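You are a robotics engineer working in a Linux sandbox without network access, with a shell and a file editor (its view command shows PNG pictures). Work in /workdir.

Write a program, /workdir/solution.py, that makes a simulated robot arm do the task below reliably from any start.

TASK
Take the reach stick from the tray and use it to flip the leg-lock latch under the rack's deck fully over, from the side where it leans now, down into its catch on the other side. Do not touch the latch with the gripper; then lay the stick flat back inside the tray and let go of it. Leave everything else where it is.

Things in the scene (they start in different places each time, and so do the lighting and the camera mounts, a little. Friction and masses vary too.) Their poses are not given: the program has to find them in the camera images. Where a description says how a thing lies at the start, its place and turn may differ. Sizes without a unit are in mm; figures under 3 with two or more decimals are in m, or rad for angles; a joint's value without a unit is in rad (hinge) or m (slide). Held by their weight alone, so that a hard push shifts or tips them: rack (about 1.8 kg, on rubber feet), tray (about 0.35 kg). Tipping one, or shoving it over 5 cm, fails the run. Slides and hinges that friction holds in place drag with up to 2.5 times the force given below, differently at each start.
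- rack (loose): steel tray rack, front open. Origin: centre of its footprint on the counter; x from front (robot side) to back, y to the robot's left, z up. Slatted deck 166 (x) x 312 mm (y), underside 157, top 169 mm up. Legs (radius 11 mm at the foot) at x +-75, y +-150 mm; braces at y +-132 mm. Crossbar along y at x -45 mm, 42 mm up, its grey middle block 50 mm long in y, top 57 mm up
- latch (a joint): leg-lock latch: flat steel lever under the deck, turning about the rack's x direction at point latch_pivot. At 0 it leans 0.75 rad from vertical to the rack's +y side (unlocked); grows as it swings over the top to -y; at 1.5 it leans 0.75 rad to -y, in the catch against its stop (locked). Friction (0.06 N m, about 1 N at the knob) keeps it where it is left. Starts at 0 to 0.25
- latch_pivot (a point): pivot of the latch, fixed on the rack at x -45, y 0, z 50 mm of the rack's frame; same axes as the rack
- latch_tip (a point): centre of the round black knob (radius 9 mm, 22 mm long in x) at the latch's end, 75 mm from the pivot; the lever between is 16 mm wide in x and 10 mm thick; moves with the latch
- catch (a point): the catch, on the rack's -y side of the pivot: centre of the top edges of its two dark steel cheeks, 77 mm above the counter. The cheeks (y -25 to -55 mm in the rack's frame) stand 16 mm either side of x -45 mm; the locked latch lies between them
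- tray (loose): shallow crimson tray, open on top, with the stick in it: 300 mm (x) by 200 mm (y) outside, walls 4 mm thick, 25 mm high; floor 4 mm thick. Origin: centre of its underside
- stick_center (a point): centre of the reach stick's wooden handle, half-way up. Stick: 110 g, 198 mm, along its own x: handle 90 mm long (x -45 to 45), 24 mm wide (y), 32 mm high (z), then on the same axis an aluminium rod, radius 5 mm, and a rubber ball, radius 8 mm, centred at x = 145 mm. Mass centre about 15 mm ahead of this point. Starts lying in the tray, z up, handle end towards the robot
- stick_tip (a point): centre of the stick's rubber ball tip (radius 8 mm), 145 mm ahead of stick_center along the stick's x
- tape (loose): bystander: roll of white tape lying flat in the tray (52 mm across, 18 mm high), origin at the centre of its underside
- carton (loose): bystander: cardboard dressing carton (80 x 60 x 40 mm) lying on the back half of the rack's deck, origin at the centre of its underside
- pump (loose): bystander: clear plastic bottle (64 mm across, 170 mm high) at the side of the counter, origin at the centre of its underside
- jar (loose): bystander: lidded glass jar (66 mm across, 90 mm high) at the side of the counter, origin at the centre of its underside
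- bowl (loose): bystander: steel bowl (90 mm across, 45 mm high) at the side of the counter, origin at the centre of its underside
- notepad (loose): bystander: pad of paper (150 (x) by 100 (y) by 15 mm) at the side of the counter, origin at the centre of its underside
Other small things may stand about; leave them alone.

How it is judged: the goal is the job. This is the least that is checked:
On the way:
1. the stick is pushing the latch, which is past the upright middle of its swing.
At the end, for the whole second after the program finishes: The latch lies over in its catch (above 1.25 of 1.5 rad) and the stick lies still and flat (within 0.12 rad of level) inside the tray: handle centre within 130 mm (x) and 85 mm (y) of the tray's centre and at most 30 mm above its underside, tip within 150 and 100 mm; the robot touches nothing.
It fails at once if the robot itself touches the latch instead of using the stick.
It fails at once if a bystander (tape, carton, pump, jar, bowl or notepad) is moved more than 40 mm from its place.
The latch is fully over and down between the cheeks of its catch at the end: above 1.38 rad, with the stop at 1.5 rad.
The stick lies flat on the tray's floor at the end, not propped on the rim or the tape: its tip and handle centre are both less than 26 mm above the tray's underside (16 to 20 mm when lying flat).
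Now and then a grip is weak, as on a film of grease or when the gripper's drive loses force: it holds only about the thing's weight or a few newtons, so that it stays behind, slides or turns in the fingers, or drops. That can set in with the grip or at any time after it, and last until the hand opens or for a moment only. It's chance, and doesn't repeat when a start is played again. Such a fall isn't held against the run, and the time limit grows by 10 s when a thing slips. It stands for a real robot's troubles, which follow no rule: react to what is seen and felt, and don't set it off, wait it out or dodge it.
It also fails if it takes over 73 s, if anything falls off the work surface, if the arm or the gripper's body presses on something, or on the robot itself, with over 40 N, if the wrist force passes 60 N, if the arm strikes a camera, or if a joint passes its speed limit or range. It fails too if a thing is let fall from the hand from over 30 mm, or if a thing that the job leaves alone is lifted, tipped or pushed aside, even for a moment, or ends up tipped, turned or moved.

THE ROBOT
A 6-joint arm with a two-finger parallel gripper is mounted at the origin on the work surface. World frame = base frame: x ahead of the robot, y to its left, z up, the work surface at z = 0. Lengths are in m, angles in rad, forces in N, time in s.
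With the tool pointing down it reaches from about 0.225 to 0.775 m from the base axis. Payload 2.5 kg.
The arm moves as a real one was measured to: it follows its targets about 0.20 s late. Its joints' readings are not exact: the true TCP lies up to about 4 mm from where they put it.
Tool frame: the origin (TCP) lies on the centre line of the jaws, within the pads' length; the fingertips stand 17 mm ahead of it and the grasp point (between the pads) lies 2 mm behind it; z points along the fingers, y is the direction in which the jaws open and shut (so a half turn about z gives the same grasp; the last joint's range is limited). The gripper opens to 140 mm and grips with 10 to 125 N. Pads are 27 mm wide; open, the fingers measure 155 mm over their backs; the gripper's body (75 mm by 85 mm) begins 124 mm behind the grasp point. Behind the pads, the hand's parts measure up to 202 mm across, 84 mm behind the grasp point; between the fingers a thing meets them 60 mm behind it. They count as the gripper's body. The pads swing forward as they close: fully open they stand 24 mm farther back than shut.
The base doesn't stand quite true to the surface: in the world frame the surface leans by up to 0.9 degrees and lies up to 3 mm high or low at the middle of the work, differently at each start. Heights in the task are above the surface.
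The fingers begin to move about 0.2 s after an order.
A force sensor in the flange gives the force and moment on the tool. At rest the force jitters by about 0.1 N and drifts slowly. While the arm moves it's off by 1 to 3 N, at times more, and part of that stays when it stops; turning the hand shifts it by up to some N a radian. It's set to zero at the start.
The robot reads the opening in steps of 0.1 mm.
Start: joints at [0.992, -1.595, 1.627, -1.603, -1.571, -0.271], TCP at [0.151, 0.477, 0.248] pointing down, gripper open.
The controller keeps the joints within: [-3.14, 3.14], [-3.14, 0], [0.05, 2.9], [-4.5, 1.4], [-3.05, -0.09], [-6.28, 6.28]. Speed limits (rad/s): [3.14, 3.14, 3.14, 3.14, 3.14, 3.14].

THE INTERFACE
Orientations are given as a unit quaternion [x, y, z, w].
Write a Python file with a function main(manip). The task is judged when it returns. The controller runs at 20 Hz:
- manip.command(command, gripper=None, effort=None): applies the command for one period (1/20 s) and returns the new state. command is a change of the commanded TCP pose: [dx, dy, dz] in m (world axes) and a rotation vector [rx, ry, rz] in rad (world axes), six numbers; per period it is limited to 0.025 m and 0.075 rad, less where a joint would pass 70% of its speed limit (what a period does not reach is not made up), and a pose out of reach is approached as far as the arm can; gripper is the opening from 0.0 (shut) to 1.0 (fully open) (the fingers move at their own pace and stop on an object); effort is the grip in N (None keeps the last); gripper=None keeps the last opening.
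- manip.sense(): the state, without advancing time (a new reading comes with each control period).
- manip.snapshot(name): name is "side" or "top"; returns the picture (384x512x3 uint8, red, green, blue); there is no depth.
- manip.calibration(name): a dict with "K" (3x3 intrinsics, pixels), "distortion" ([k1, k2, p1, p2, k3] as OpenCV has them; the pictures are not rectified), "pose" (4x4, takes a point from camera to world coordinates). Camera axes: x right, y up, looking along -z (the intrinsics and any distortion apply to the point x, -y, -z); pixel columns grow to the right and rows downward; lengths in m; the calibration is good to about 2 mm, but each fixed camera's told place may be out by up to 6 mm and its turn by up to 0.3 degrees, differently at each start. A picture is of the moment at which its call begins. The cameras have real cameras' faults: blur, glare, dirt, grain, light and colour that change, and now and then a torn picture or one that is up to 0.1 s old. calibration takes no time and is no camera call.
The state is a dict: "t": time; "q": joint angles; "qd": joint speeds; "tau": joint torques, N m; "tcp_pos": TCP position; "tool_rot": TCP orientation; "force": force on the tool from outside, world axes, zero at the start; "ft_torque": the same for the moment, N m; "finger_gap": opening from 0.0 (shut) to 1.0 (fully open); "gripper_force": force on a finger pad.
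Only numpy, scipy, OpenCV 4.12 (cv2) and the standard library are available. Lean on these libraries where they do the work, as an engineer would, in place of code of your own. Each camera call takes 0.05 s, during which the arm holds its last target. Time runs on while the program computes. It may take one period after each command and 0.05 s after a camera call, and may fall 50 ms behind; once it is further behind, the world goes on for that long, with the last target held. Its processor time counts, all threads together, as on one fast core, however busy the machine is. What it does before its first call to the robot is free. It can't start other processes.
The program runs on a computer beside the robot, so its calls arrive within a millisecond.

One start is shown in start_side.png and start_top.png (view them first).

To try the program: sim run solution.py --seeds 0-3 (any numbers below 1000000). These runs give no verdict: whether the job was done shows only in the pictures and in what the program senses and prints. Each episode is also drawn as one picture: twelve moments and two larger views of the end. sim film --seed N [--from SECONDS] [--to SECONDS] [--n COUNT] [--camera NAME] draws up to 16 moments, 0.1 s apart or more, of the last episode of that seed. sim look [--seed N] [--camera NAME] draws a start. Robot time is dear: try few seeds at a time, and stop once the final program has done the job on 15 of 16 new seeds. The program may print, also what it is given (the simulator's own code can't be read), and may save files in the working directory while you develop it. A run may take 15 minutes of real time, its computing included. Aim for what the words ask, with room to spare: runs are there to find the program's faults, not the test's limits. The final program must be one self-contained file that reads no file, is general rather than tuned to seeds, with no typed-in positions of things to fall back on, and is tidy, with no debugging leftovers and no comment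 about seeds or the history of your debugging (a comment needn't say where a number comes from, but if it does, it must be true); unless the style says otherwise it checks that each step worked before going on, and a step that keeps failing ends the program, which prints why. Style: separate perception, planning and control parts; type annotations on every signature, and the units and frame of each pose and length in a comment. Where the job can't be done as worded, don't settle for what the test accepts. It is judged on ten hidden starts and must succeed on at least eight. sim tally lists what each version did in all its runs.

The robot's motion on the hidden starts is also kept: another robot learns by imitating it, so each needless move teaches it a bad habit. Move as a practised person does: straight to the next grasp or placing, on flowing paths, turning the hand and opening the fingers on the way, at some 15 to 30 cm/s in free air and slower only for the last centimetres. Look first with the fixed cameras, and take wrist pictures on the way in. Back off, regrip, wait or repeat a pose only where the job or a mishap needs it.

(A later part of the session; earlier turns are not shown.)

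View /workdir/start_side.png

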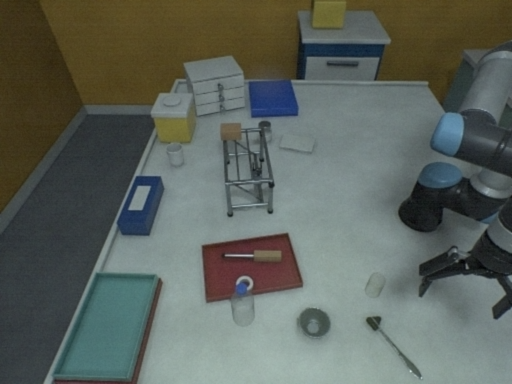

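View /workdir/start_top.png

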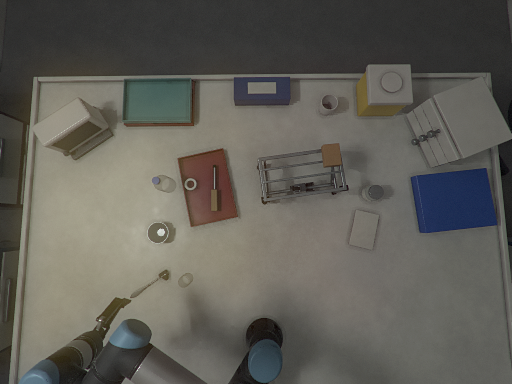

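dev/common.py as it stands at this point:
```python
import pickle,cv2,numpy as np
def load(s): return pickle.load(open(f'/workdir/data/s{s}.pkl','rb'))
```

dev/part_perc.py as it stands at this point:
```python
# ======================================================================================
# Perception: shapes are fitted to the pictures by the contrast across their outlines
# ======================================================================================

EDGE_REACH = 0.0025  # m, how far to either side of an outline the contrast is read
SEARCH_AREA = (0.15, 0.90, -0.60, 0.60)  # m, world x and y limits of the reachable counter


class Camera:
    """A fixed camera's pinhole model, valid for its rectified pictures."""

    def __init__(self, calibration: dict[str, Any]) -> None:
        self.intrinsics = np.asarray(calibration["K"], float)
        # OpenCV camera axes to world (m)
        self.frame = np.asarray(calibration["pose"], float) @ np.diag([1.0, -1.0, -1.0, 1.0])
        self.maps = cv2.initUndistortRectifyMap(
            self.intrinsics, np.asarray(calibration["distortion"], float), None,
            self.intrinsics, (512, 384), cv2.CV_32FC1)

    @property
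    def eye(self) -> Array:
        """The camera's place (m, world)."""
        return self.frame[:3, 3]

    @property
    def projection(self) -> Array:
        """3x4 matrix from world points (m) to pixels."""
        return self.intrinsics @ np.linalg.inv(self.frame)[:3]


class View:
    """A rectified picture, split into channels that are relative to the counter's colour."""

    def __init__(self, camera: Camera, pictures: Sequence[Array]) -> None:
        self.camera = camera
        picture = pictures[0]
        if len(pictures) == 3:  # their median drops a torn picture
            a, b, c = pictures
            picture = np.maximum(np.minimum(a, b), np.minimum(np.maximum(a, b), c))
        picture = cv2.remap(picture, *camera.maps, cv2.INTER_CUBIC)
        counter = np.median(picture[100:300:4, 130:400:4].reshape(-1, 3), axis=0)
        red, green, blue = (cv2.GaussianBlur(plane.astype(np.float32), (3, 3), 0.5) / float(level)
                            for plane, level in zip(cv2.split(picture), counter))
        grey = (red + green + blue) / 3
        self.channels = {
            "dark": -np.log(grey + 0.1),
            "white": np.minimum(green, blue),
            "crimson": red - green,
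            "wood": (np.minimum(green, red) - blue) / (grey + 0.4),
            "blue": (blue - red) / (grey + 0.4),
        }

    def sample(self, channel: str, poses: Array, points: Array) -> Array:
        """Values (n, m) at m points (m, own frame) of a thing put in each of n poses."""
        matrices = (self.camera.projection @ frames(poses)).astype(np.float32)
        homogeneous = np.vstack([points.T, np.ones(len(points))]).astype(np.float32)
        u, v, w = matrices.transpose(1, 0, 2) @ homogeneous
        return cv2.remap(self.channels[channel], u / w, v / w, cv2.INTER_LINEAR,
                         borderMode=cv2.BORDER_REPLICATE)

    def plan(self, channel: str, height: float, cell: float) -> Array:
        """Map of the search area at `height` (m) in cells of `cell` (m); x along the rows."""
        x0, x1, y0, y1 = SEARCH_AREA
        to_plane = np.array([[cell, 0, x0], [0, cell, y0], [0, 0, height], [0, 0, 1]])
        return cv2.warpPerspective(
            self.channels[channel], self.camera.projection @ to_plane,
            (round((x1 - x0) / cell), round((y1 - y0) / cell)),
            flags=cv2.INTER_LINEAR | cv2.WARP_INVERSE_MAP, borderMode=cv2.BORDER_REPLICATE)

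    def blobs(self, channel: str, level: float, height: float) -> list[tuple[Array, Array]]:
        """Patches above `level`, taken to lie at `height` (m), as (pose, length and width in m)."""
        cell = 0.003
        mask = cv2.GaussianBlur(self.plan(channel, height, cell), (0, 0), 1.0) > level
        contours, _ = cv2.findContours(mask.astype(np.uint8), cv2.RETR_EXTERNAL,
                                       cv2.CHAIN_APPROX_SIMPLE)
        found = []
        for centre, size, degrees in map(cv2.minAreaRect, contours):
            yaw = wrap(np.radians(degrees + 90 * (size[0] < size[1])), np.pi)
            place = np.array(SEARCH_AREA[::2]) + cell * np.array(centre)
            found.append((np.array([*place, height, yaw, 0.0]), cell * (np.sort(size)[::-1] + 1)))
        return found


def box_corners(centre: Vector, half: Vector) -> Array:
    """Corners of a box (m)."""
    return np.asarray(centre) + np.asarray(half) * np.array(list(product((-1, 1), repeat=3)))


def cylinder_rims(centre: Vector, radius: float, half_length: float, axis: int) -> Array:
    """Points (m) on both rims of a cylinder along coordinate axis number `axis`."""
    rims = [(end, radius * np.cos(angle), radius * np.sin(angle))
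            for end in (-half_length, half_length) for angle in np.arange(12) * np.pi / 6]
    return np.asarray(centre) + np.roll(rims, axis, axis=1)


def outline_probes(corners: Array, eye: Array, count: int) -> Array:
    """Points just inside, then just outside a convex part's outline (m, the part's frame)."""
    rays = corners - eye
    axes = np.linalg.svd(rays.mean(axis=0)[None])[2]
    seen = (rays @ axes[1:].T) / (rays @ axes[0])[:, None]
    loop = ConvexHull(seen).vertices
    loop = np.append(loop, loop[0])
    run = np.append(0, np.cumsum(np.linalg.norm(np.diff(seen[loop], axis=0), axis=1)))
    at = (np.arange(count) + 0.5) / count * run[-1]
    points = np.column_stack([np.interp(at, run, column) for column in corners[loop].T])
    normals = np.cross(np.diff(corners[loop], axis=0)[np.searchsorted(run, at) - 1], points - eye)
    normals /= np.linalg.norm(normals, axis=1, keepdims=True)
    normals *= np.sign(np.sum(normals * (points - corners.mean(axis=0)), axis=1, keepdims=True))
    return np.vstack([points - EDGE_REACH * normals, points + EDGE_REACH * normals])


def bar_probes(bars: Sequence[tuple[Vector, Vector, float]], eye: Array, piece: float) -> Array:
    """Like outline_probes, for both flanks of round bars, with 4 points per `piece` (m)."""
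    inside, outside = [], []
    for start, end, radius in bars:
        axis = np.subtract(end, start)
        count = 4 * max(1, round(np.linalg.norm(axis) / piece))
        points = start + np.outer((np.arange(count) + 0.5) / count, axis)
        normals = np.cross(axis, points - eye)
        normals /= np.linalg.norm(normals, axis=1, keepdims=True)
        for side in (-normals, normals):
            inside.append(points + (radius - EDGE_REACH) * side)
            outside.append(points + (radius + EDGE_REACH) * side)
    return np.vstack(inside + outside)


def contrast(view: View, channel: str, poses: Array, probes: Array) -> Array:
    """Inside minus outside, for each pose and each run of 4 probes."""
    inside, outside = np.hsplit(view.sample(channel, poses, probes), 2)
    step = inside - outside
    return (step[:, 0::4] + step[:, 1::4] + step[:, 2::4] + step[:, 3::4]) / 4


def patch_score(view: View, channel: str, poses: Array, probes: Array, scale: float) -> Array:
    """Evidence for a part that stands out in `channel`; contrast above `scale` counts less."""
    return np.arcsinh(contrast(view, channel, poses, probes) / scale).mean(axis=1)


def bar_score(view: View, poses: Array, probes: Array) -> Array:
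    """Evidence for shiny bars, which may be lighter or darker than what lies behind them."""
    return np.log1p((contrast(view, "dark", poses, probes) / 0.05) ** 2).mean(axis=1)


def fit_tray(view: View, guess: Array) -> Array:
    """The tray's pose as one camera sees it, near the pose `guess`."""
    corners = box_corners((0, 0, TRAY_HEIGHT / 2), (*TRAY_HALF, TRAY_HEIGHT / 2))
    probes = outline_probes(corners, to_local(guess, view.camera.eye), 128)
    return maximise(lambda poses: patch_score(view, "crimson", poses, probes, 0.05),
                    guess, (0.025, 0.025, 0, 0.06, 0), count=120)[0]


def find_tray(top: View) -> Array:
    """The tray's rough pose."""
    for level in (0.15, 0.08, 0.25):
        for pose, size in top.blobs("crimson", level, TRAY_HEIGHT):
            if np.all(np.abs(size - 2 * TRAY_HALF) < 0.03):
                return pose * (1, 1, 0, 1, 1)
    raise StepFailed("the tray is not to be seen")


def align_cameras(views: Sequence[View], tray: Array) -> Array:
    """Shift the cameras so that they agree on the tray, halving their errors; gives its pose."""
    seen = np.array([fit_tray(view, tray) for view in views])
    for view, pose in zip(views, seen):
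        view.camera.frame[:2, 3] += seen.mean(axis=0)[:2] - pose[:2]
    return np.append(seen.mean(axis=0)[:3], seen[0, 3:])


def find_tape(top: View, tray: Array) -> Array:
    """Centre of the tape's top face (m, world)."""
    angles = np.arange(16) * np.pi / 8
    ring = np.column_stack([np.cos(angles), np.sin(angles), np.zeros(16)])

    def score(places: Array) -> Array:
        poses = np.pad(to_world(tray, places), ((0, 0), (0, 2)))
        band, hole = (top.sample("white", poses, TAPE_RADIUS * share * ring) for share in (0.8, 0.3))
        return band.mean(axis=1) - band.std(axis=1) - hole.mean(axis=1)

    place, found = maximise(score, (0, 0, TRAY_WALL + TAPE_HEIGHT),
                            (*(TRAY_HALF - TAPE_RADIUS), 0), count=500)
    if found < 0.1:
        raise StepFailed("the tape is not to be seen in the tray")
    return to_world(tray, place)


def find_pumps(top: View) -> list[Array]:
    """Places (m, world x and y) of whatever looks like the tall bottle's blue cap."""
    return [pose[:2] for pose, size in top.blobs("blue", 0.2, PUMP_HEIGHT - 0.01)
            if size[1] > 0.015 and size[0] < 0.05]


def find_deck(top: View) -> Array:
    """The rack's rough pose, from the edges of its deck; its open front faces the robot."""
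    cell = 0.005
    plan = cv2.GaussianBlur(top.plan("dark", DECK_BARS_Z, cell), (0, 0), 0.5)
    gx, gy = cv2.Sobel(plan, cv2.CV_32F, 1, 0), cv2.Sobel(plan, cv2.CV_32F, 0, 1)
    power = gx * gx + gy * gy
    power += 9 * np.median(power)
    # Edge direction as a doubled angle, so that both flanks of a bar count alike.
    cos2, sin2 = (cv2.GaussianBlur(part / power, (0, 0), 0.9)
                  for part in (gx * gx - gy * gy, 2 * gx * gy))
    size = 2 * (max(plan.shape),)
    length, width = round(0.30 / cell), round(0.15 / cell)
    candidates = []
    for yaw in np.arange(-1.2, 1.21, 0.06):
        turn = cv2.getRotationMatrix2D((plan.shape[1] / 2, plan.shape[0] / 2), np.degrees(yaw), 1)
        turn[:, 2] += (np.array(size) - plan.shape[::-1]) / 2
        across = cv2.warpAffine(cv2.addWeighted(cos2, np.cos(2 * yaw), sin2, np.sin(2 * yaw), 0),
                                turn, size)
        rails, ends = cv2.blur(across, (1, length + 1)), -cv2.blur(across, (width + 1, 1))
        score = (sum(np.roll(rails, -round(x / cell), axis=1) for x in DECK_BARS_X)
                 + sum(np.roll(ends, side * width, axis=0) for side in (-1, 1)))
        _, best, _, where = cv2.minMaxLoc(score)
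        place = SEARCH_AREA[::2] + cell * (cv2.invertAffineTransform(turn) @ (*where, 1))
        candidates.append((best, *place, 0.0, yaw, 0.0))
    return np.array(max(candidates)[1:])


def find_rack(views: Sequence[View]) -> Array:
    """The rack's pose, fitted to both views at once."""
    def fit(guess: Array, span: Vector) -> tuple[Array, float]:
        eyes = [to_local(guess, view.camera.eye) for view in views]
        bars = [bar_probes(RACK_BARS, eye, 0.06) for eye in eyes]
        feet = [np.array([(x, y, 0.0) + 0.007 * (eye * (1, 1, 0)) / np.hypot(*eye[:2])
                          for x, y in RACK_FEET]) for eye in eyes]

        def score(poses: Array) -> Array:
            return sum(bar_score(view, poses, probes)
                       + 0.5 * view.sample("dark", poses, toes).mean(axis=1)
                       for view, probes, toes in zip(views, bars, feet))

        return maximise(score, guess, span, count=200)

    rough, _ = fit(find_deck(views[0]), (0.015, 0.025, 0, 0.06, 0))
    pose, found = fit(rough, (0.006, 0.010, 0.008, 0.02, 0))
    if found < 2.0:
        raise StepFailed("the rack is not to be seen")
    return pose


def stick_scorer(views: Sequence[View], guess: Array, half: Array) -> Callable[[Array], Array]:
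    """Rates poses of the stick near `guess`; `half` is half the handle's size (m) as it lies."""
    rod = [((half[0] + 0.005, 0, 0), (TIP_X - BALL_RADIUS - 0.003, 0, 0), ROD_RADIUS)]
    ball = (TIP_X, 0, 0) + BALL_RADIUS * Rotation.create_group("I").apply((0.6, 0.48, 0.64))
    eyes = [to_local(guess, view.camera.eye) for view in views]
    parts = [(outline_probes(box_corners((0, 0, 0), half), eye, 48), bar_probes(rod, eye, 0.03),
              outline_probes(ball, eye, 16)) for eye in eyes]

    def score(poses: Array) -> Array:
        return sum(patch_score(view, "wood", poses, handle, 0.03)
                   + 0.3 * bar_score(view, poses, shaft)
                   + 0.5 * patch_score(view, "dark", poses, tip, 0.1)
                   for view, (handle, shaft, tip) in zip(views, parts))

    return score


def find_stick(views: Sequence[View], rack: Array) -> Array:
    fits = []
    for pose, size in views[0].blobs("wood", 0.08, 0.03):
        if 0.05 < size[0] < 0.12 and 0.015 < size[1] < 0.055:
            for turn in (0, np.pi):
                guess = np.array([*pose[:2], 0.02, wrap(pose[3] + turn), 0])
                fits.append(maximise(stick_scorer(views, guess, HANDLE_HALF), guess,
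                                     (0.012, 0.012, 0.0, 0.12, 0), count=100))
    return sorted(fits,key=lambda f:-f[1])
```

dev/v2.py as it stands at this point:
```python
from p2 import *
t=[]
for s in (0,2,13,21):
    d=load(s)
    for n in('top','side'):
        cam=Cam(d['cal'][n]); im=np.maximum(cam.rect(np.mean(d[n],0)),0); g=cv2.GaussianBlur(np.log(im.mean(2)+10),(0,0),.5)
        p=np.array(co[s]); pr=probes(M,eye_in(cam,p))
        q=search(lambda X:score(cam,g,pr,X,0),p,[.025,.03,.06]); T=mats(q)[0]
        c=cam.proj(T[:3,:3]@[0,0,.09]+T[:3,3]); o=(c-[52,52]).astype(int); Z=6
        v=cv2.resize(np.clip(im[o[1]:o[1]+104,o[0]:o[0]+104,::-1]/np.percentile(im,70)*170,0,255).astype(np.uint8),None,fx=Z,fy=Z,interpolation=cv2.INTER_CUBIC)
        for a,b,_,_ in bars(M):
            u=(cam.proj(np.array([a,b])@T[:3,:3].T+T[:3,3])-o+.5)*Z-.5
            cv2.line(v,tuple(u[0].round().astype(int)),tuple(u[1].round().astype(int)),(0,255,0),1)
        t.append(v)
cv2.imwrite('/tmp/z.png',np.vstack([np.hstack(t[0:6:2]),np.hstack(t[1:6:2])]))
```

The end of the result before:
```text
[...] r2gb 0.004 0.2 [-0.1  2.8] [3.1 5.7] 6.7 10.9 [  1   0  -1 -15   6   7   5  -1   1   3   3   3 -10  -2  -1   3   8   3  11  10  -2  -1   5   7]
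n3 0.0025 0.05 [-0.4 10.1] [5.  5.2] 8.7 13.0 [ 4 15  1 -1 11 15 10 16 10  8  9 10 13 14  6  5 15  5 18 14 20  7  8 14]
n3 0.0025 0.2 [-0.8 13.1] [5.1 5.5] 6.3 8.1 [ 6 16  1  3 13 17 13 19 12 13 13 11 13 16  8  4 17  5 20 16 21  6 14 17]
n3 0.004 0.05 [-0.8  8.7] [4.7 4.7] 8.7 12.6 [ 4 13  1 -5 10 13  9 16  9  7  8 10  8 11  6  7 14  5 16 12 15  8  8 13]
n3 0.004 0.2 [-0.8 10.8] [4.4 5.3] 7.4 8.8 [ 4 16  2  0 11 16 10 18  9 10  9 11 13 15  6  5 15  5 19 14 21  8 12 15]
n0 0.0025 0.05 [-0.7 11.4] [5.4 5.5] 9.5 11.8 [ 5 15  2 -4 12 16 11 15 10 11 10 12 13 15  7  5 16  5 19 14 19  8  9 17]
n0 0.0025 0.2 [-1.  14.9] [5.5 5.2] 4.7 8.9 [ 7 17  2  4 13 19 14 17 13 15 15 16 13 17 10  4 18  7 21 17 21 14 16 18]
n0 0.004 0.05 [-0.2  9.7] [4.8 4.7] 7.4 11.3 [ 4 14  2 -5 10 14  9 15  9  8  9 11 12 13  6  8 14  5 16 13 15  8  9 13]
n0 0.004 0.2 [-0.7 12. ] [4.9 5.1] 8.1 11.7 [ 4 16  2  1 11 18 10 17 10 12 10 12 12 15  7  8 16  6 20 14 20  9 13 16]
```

```bash
cd /workdir; python3 - <<'E'
s=open('dev/part_perc.py').read()
s=s.replace('"crimson": red - green,','"crimson": red - 2 * green + blue,')
a=s.index('def align_cameras'); b=s.index('def find_tape')
s=s[:a]+'''def align_cameras(views: Sequence[View], seen: Sequence[Array]) -> Array:
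    """Shift the cameras to agree on a thing each has `seen` at a pose; gives the mean pose.

    The cameras' errors are independent, so the mean is better than either, and afterwards
    things close to this one can be triangulated relative to it.
    """
    mean = np.mean(seen, axis=0)
    for view, pose in zip(views, seen):
        view.camera.frame[:2, 3] += mean[:2] - pose[:2]
    return mean


'''+s[b:]
a=s.index('def find_rack'); b=s.index('def stick_scorer')
s=s[:a]+'''def fit_rack(view: View, guess: Array, span: Vector) -> Array:
    """The rack's pose as one camera sees it, within `span` of the pose `guess`."""
    eye = to_local(guess, view.camera.eye)
    bars = bar_probes(RACK_BARS, eye, 0.05)
    toes = np.pad(RACK_FEET + 0.007 * eye[:2] / np.hypot(*eye[:2]), ((0, 0), (0, 1)))

    def score(poses: Array) -> Array:
        return bar_score(view, poses, bars) + 0.5 * view.sample("dark", poses, toes).mean(axis=1)

    pose, _ = maximise(score, guess, span, count=300)
    if bar_score(view, pose[None], bars)[0] < 0.6:
        raise StepFailed("the rack is not to be seen")
    return pose


'''+s[b:]
a=s.index('def find_stick')
s=s[:a]+'''def find_stick(views: Sequence[View], rack: Array) -> Array:
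    fits = []
    for pose, size in views[0].blobs("wood", 0.08, 0.03):
        if 0.05 < size[0] < 0.12 and 0.015 < size[1] < 0.055:
            for turn in (0, np.pi):
                guess = np.array([*pose[:2], 0.02, wrap(pose[3] + turn), 0])
                fits.append(maximise(stick_scorer(views, guess, HANDLE_HALF), guess,
                                     (0.012, 0.012, 0.008, 0.12, 0), count=100))
    p = max(fits,key=lambda f:f[1])[0]
    p[2]=0.02
    return p


'''
open('dev/part_perc.py','w').write(s)
E
cat > dev/part_plan.py <<'E'
# ======================================================================================
# Planning: paths are dense rows of (pose, speed limit in m/s)
# ======================================================================================

PERIOD = 0.05  # s
CRUISE, NEAR, CREEP = 0.28, 0.08, 0.02  # m/s: in free air, close to things, feeling for contact
ACCELERATION = 0.7  # m/s^2
TURN_ARM = 0.22  # m, how much travel a radian of the hand's turn counts for
MARGIN = 0.03  # m, clearance sought in free air
CLUTTER_HEIGHT = 0.035  # m; with the margin this clears the tray, bowl and notepad
MIN_REACH = 0.25  # m from the base axis

FULL_OPENING = 0.140  # m
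JAW_CLEARANCE = 0.017  # m, either side of the handle on the way in and out
GRASP_HEIGHT = 0.012  # m, TCP above the stick's axis: the fingertips clear the floor

PUSH_ARM = 0.056  # m along the lever: below the knob, well above the catch's cheeks
ENTRY = (0.078, 0.084)  # m, rack y and z of the rod as it goes in beside the latch
TIP_OUTSIDE, TIP_INSIDE = -0.112, -0.014  # m, rack x of the ball before and during the push
STOP_DOUBT = 0.22  # rad, how far from its computed angle the stop may be felt


def compose(hand: Array, grip: Array) -> Array:
    """The stick's pose, from the hand's pose and `grip`, the stick's pose in the hand's frame."""
    return np.append(to_world(hand, grip[:3]), hand[3:] + grip[3:])


def hand_poses(sticks: Array, grip: Array) -> Array:
    """Poses of the hand that bring the stick to `sticks`; the inverse of compose."""
    hands = np.array(sticks, float)
    hands[..., 3:] -= grip[3:]
    hands[..., :3] -= frames(hands)[..., :3, :3] @ grip[:3]
    return hands


def leg(poses: Array, speed: float) -> Array:
    """A path through the given poses at up to `speed` (m/s)."""
    return np.column_stack([poses, np.full(len(poses), speed)])


def line(start: Array, end: Array, speed: float) -> Array:
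    """A straight path between two poses."""
    return leg(np.linspace(start, end, 20), speed)


def moved(pose: Array, up: float, ahead: float = 0.0) -> Array:
    """`pose` shifted along its own z and x axes (m)."""
    return np.append(to_world(pose, (ahead, 0, up)), pose[3:])


def curve(controls: Array, count: int) -> Array:
    """Points on the clamped B-spline with the given control rows (..., rows, columns)."""
    rows = controls.shape[-2]
    degree = min(3, rows - 1)
    knots = np.pad(np.linspace(0, 1, rows - degree + 1), degree, mode="edge")
    return BSpline(knots, np.eye(rows), degree)(np.linspace(0, 1, count)) @ controls


def steps_and_bend_limits(poses: Array) -> tuple[Array, Array]:
    """Lengths (m) of the steps between poses, and the speed (m/s) each bend between allows."""
    steps = np.diff(poses * (1, 1, 1, TURN_ARM, TURN_ARM), axis=-2)
    lengths = np.linalg.norm(steps, axis=-1) + 1e-9
    bends = np.linalg.norm(np.diff(steps / lengths[..., None], axis=-2), axis=-1) + 1e-9
    return lengths, np.sqrt(ACCELERATION * (lengths[..., 1:] + lengths[..., :-1]) / 2 / bends)


def schedule(path: Array) -> Array:
    """One pose per control period along `path`, from rest to rest."""
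    path = path[np.append(True, steps_and_bend_limits(path[:, :5])[0] > 1e-6)]
    if len(path) < 3:
        return path[-1:, :5]
    lengths, bend_limits = steps_and_bend_limits(path[:, :5])
    limits = np.minimum(path[:, 5], np.pad(bend_limits, 1))
    run = np.append(0, np.cumsum(lengths))
    speeds = np.sqrt(np.min(limits ** 2 + 2 * ACCELERATION * np.abs(run[:, None] - run), axis=1))
    times = np.append(0, np.cumsum(2 * lengths / (speeds[1:] + speeds[:-1])))
    ticks = np.linspace(0, times[-1], int(np.ceil(times[-1] / PERIOD)) + 1)[1:]
    return np.column_stack([np.interp(ticks, times, column) for column in path[:, :5].T])


def hand_spheres(opening: float, grip: Array | None) -> Array:
    """Rows of (x, y, z, radius) (m, hand's frame) covering the hand and the stick it holds."""
    spheres = [(0, 0, 0.16, 0.058)]
    for side in (-1, 1):
        spheres += [(0, side * opening / 2, -0.003, 0.016),
                    (0, side * (opening / 2 + 0.008), 0.04, 0.022),
                    (0, side * (0.04 + opening / 4), 0.085, 0.028)]
    if grip is not None:
        spheres += [(*to_world(grip, (x, 0, 0)), radius)
                    for x, radius in ((-0.035, 0.02), (0.06, 0.012), (0.1, 0.01), (TIP_X, 0.01))]
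    return np.array(spheres)


def clearance(scene: Scene, hands: Array, spheres: Array) -> Array:
    """Least distance (m) from the hand's spheres to the tall things, for each of its poses."""
    frame = frames(hands)
    x, y, z = np.moveaxis(frame[..., :3, :3] @ spheres[:, :3].T + frame[..., :3, 3:], -2, 0)
    carton = moved(scene.rack, 0, RACK_HALF[0] / 2)
    boxes = [(scene.rack, *RACK_HALF, DECK_TOP), (carton, 0.06, RACK_HALF[1], CARTON_TOP)]
    boxes += [((*place, 0, 0), PUMP_RADIUS, PUMP_RADIUS, PUMP_HEIGHT) for place in scene.pumps]
    distance = z - CLUTTER_HEIGHT
    for pose, half_x, half_y, top in boxes:
        cos, sin, dx, dy = np.cos(pose[3]), np.sin(pose[3]), x - pose[0], y - pose[1]
        gaps = np.array([np.abs(cos * dx + sin * dy) - half_x,
                         np.abs(cos * dy - sin * dx) - half_y, z - top])
        outside = np.sqrt(np.sum(np.maximum(gaps, 0) ** 2, axis=0))
        distance = np.minimum(distance, outside + np.minimum(gaps.max(axis=0), 0))
    return np.min(distance - spheres[:, 3], axis=-1)


def route(scene: Scene, start: Array, goal: Array, spheres: Array,
          rise: bool = False, descend: bool = False) -> Array:
    """The quickest smooth, clear path between two hand poses.

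    With `rise` it leaves along the hand's z axis, and with `descend` it arrives along it.
    """
    def controls(shapes: Array) -> Array:  # a shape: shift of the middle (3), run of both ends (2)
        rows = np.tile([start, start, (start + goal) / 2, goal, goal], (len(shapes), 1, 1))
        rows[:, 2, :3] += shapes[:, :3]
        for row, end, upright, run in ((1, start, rise, shapes[:, 3:4]),
                                       (3, goal, descend, shapes[:, 4:5])):
            if upright:
                rows[:, row, :3] += run * frames(end)[:3, 2]
            else:
                rows[:, row] += (rows[:, 2] - end) * 0.4
        return rows

    def score(shapes: Array) -> Array:
        poses = curve(controls(shapes), 24)
        lengths, bend_limits = steps_and_bend_limits(poses)
        duration = np.sum(lengths / np.minimum(CRUISE, np.pad(bend_limits, ((0, 0), (0, 1)), "edge")),
                          axis=1)
        inner = poses[:, 1:-1]
        squeeze = np.maximum(MARGIN - clearance(scene, inner, spheres),
                             MIN_REACH - np.hypot(inner[..., 0], inner[..., 1]))
        return -duration - 3000 * np.max(np.maximum(squeeze - given, 0), axis=1) ** 2

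    # An end may itself lie inside the margin; the allowance for that fades along the way.
    ends = np.maximum(MARGIN - clearance(scene, np.array([start, goal]), spheres), 0)
    given = np.interp(np.arange(22), (0, 5, 16, 21), (ends[0], 0, 0, ends[1]))
    shape, _ = maximise(score, (0, 0, 0.08, 0.06, 0.08), (0.2, 0.2, 0.15, 0.045, 0.065),
                        count=50, rounds=6)
    poses = curve(controls(shape[None]), 120)[0]
    if clearance(scene, poses, spheres).min() < min(0.008, MARGIN - ends.max() - 0.005):
        raise StepFailed("there is no clear way for the hand")
    return leg(poses, CRUISE)


def choose_rest(scene: Scene, half: Array) -> Array:
    """Pose at which to lay the stick: room all round, and little travel and turn to get there."""
    along = np.array([-0.035, 0.0, 0.035, 0.07, 0.11, TIP_X, BALANCE_X, BALANCE_X])
    aside = np.append(np.zeros(6), np.array([-1, 1]) * (half[1] + JAW_CLEARANCE))  # the fingers
    radii = np.array([0.017, 0.017, 0.017, 0.008, 0.008, 0.008, 0.012, 0.012])
    points = np.vstack([along, aside, np.zeros(8), np.ones(8)])
    tape, front = to_local(scene.tray, [scene.tape, to_world(scene.rack, (-0.25, 0, 0))])
    turn = wrap(scene.rack[3] - scene.tray[3])
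    height = TRAY_WALL + half[2]
    spheres = hand_spheres(2 * (half[1] + JAW_CLEARANCE), None)[[0, 3, 6]]

    def in_world(poses: Array) -> Array:
        return np.column_stack([to_world(scene.tray, poses[:, :3]),
                                poses[:, 3] + scene.tray[3], poses[:, 4]])

    def score(poses: Array) -> Array:  # poses in the tray's frame
        x, y = np.moveaxis((frames(poses) @ points)[:, :2], 1, 0)
        room = np.minimum.reduce([TRAY_HALF[0] - TRAY_WALL - np.abs(x),
                                  TRAY_HALF[1] - TRAY_WALL - np.abs(y),
                                  np.hypot(x - tape[0], y - tape[1]) - TAPE_RADIUS]) - radii
        hands = in_world(poses) + (0, 0, GRASP_HEIGHT, 0, 0)
        room = np.minimum(room.min(axis=1), clearance(scene, hands, spheres))
        effort = np.hypot(*(poses[:, :2] - front[:2]).T) + TURN_ARM * np.abs(poses[:, 3] - turn)
        return np.minimum(room, MARGIN) - 0.02 * effort

    best, _ = maximise(score, (-0.05, 0, height, 0, 0), (0.04, 0.06, 0, 0.4, 0), count=80, rounds=6)
    return in_world(best[None])[0]


def rod_on_latch(angles: Vector) -> Array:
    """The rod's centre (m, rack y and z) as it bears on the lever at these latch angles."""
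    lean = LATCH_LEAN - np.asarray(angles)
    offset = LEVER_HALF_THICKNESS + ROD_RADIUS
    return PIVOT[1:] + np.stack([PUSH_ARM * np.sin(lean) + offset * np.cos(lean),
                                 PUSH_ARM * np.cos(lean) - offset * np.sin(lean)], axis=-1)


def latch_angle_at(rack: Array, stick: Array) -> float:
    """The latch angle at which the lever bears on the rod of a stick with this pose."""
    _, y, z = to_local(rack, to_world(stick, (TIP_X + PIVOT[0] - TIP_INSIDE, 0, 0))) - PIVOT
    offset = LEVER_HALF_THICKNESS + ROD_RADIUS
    return float(LATCH_LEAN - np.arctan2(y, z) + np.arctan2(offset, PUSH_ARM))


def stick_at(rack: Array, tips: Vector) -> Array:
    """Level poses of the stick, along the rack's x, with its ball at `tips` (m, rack's frame)."""
    centres = to_world(rack, np.subtract(tips, (TIP_X, 0, 0)))
    return np.concatenate([centres, np.broadcast_to(rack[3:], centres.shape[:-1] + (2,))], axis=-1)


def push_path(rack: Array, start: Array, grip: Array) -> Array:
    """From the hand pose `start`: in beside the latch, then round its pivot to beyond the stop."""
    def hands(tips: Vector) -> Array:
        return hand_poses(stick_at(rack, tips), grip)

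    def arc(first: float, last: float) -> Array:
        return hands(np.insert(rod_on_latch(np.linspace(first, last, 30)), 0, TIP_INSIDE, axis=1))

    swing = arc(0.1, LATCH_STOP - STOP_DOUBT)
    lead = swing[0] + 5 * (swing[0] - swing[1])
    way_in = hands([(TIP_OUTSIDE + 0.025, *ENTRY), (TIP_INSIDE - 0.02, *ENTRY), (TIP_INSIDE, *ENTRY)])
    return np.vstack([leg(curve(np.vstack([start, way_in, lead, swing[0]]), 60), 2 * NEAR),
                      leg(swing, NEAR),
                      leg(arc(LATCH_STOP - STOP_DOUBT, LATCH_STOP + STOP_DOUBT), CREEP)])


def withdraw_path(rack: Array, start: Array, angle: float) -> Array:
    """From the hand pose `start`: off the lever, which is at `angle`, and out of the rack."""
    lean = LATCH_LEAN - angle
    axes = frames(rack)[:3, :3]
    off = np.append(axes @ (0.012 * np.array([0, np.cos(lean), -np.sin(lean)])), (0, 0))
    out = np.append(axes @ (TIP_OUTSIDE - TIP_INSIDE, 0, 0), (0, 0))
    return leg(curve(start + np.array([0 * off, off, off, off + 0.3 * out, off + out]), 50), 2 * NEAR)


E
cat > dev/part_exp.py <<'E'
@dataclass
class Scene:
    tray: Array
    rack: Array
    tape: Array
    pumps: list

class Arm:
    def __init__(self, manip):
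        self.manip=manip; self.state=manip.sense(); self.target=self.pose; self.opening=1.0; self.effort=60.0
    @property
    def pose(self):
        x_axis=Rotation.from_quat(self.state["tool_rot"]).as_matrix()[:,0]
        return np.array([*self.state["tcp_pos"],np.arctan2(x_axis[1],x_axis[0]),-np.arcsin(x_axis[2])])
    def step(self,pose):
        old,new=frames([self.target,pose])
        turn=Rotation.from_matrix(new[:3,:3]@old[:3,:3].T).as_rotvec()
        self.state=self.manip.command([*(pose[:3]-self.target[:3]),*turn],gripper=self.opening,effort=self.effort)
        self.target=pose
    def follow(self,path,stop=None):
        for p in schedule(path):
            self.step(p)
            if stop and stop(): return True
        return False
    def wait(self,n,stop=None):
        for _ in range(n):
            self.step(self.target)
            if stop and stop(): return True

def main(manip):
    names=("top","side"); cams=[Camera(manip.calibration(n)) for n in names]
    pics=[[manip.snapshot(n) for n in names] for _ in range(3)]
    V=[View(c,p) for c,p in zip(cams,zip(*pics))]
    g=find_tray(V[0]); tray=align_cameras(V,[fit_tray(v,g) for v in V])
    tape=find_tape(V[0],tray); pumps=find_pumps(V[0]); stick=find_stick(V,None)
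    r0=fit_rack(V[0],find_deck(V[0]),(.012,.018,0,.06,0)); rack=align_cameras(V,[r0,fit_rack(V[1],r0,(.012,.02,0,.03,0))])
    sc=Scene(tray,rack,tape,pumps); arm=Arm(manip); mark=manip.mark
    mark('scene',dict(tray=tray,rack=rack,tape=tape,stick=stick,frames=[c.frame for c in cams]))
    grip=np.array([-BALANCE_X,0,-GRASP_HEIGHT,0,0]); gr=hand_poses(stick,grip); op=2*(.012+JAW_CLEARANCE)
    arm.opening=op/.14
    arm.follow(np.vstack([route(sc,arm.target,moved(gr,.035),hand_spheres(op,None),descend=True),line(moved(gr,.035),gr,NEAR)]))
    mark('close'); arm.opening=0; arm.wait(20); mark('lift')
    sp=hand_spheres(.024,grip); pre=hand_poses(stick_at(rack,(TIP_OUTSIDE,*ENTRY)),grip)
    arm.follow(np.vstack([line(gr,moved(gr,.03),2*NEAR),route(sc,moved(gr,.03),pre,sp,rise=True)]))
    mark('pre'); arm.wait(8); [manip.snapshot(n) for n in names]; mark('push')
    f0=arm.state['force'].copy()
    def hit():
        a=latch_angle_at(rack,compose(arm.pose,grip)); l=LATCH_LEAN-a
        t=frames(rack)[:3,:3]@[0,np.cos(l),-np.sin(l)]; return (arm.state['force']-f0)@t>7
    h=arm.follow(push_path(rack,arm.target,grip),hit) or arm.wait(5,hit)
    a=latch_angle_at(rack,compose(arm.pose,grip)); print('hit',h,a); mark('out')
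    arm.follow(withdraw_path(rack,arm.pose,a)); arm.wait(8); [manip.snapshot(n) for n in names]; mark('back')
    rest=hand_poses(choose_rest(sc,HANDLE_HALF),grip)
    arm.follow(np.vstack([route(sc,arm.target,moved(rest,.03),sp,descend=True),line(moved(rest,.03),moved(rest,.008),NEAR),line(moved(rest,.008),moved(rest,-.004),CREEP)]),lambda:arm.state['force'][2]-f0[2]>6)
    arm.step(arm.pose); mark('open'); arm.opening=op/.14; arm.wait(14); mark('up')
    arm.follow(line(arm.target,moved(arm.target,.09),CRUISE)); arm.wait(6); [manip.snapshot(n) for n in names]
E
cat > dev/part_rec.py <<'E'

import pickle as _pk, hashlib as _hl, time as _tm
_main=main
class _Rec:
    def __init__(s,m): s.m=m; s.log=[]; s.pics=[]; s.marks=[]
    def command(s,c,gripper=None,effort=None):
        st=s.m.command(c,gripper=gripper,effort=effort); s.log.append((np.array(c),gripper,st)); return st
    def sense(s): return s.m.sense()
    def calibration(s,n): return s.m.calibration(n)
    def snapshot(s,n):
        st=s.m.sense(); p=s.m.snapshot(n); s.pics.append((n,st,p)); return p
    def mark(s,n,d=None): s.marks.append((n,s.m.sense()['t'],d))
def main(manip):
    r=_Rec(manip); globals()['_R']=r
    cal={n:manip.calibration(n) for n in('top','side')}
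    try: _main(r)
    finally:
        h=_hl.md5(np.array(cal['top']['pose']).tobytes()).hexdigest()[:8]; print('ID',h)
        _pk.dump(dict(cal=cal,log=r.log,pics=r.pics,marks=r.marks),open(f'/workdir/data/run_{h}.pkl','wb'))
E
cat dev/part_{head,perc,plan,exp,rec}.py > dev/exp.py
cat > dev/fake.py <<'E'
# kinematic stand-in for checking plans offline
import sys,importlib,time; from common import *
from scipy.spatial.transform import Rotation as R
import exp as S
class F:
    def __init__(s,d): s.d=d; s.st=dict(d['state']); s.i=0; s.P=[];s.M=[]
    def calibration(s,n): return s.d['cal'][n]
    def snapshot(s,n): s.i+=1; return s.d[n][(s.i//2)%3]
    def sense(s): return s.st
    def mark(s,n,d=None): s.M.append((n,round(s.st['t'],2))); s.sc=d or s.sc
    def command(s,c,gripper=None,effort=None):
        s.st=dict(s.st,t=s.st['t']+.05,tcp_pos=s.st['tcp_pos']+c[:3],tool_rot=(R.from_rotvec(c[3:])*R.from_quat(s.st['tool_rot'])).as_quat()); s.P.append((*s.st['tcp_pos'],*(s.st['tcp_pos']-R.from_quat(s.st['tool_rot']).apply([-.13,0,-.012])),np.linalg.norm(c[:3]),np.linalg.norm(c[3:]))); return s.st
T=[]
for sd in range(24):
    f=F(load(sd)); t=time.process_time()
    try: S._main(f)
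    except S.StepFailed as e: print('FAIL',e)
    P=np.array(f.P); print(sd,round(time.process_time()-t,2),f.M[-1],P[:,6:].max(0).round(3))
    im=np.full((330,330,3),255,np.uint8); px=lambda p:np.c_[185-p[:,1]*330,270-p[:,0]*330].astype(np.int32)
    for k,h in(('rack',S.RACK_HALF),('tray',S.TRAY_HALF)): cv2.polylines(im,[px(S.to_world(f.sc[k],np.array([(1,1,0),(1,-1,0),(-1,-1,0),(-1,1,0)])*(*h,0)))],True,(0,0,0))
    cv2.circle(im,tuple(px(f.sc['tape'][None])[0]),8,(0,0,0))
    cv2.polylines(im,[px(P)],False,(255,0,0)); cv2.polylines(im,[px(P[int(f.M[1][1]/.05):,3:])],False,(0,0,255))
    cv2.polylines(im,[np.c_[np.arange(len(P)),329-P[:,2]*400].astype(np.int32)],False,(0,150,0)); cv2.putText(im,str(sd),(0,15),0,.5,0); T.append(im)
cv2.imwrite('/tmp/z.png',np.vstack([np.hstack(T[i:i+6]) for i in range(0,24,6)]))
E
cd dev; OPENBLAS_NUM_THREADS=1 python3 fake.py | grep -v hit
```

View /tmp/z.png

```text
0 0.68 ('up', 14.15) [0.014 0.033]
1 0.46 ('up', 14.95) [0.013 0.04 ]
2 0.47 ('up', 14.7) [0.014 0.036]
3 0.52 ('up', 15.75) [0.014 0.03 ]
4 0.51 ('up', 14.75) [0.014 0.034]
5 0.49 ('up', 17.75) [0.014 0.031]
6 0.48 ('up', 14.85) [0.014 0.03 ]
7 0.49 ('up', 17.75) [0.014 0.024]
8 0.47 ('up', 16.05) [0.014 0.031]
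9 0.48 ('up', 16.2) [0.014 0.021]
10 0.54 ('up', 14.85) [0.014 0.029]
11 0.51 ('up', 15.5) [0.014 0.032]
12 0.51 ('up', 16.25) [0.014 0.028]
13 0.51 ('up', 16.75) [0.014 0.03 ]
14 0.5 ('up', 15.15) [0.014 0.028]
15 0.5 ('up', 14.8) [0.014 0.03 ]
16 0.48 ('up', 15.7) [0.014 0.025]
17 0.51 ('up', 14.55) [0.014 0.029]
18 0.52 ('up', 17.0) [0.014 0.027]
FAIL there is no clear way for the hand
19 0.43 ('lift', 5.0) [0.013 0.022]
20 0.56 ('up', 17.0) [0.014 0.021]
21 0.57 ('up', 14.55) [0.014 0.031]
22 0.5 ('up', 16.25) [0.014 0.019]
23 0.54 ('up', 17.9) [0.014 0.028]
```

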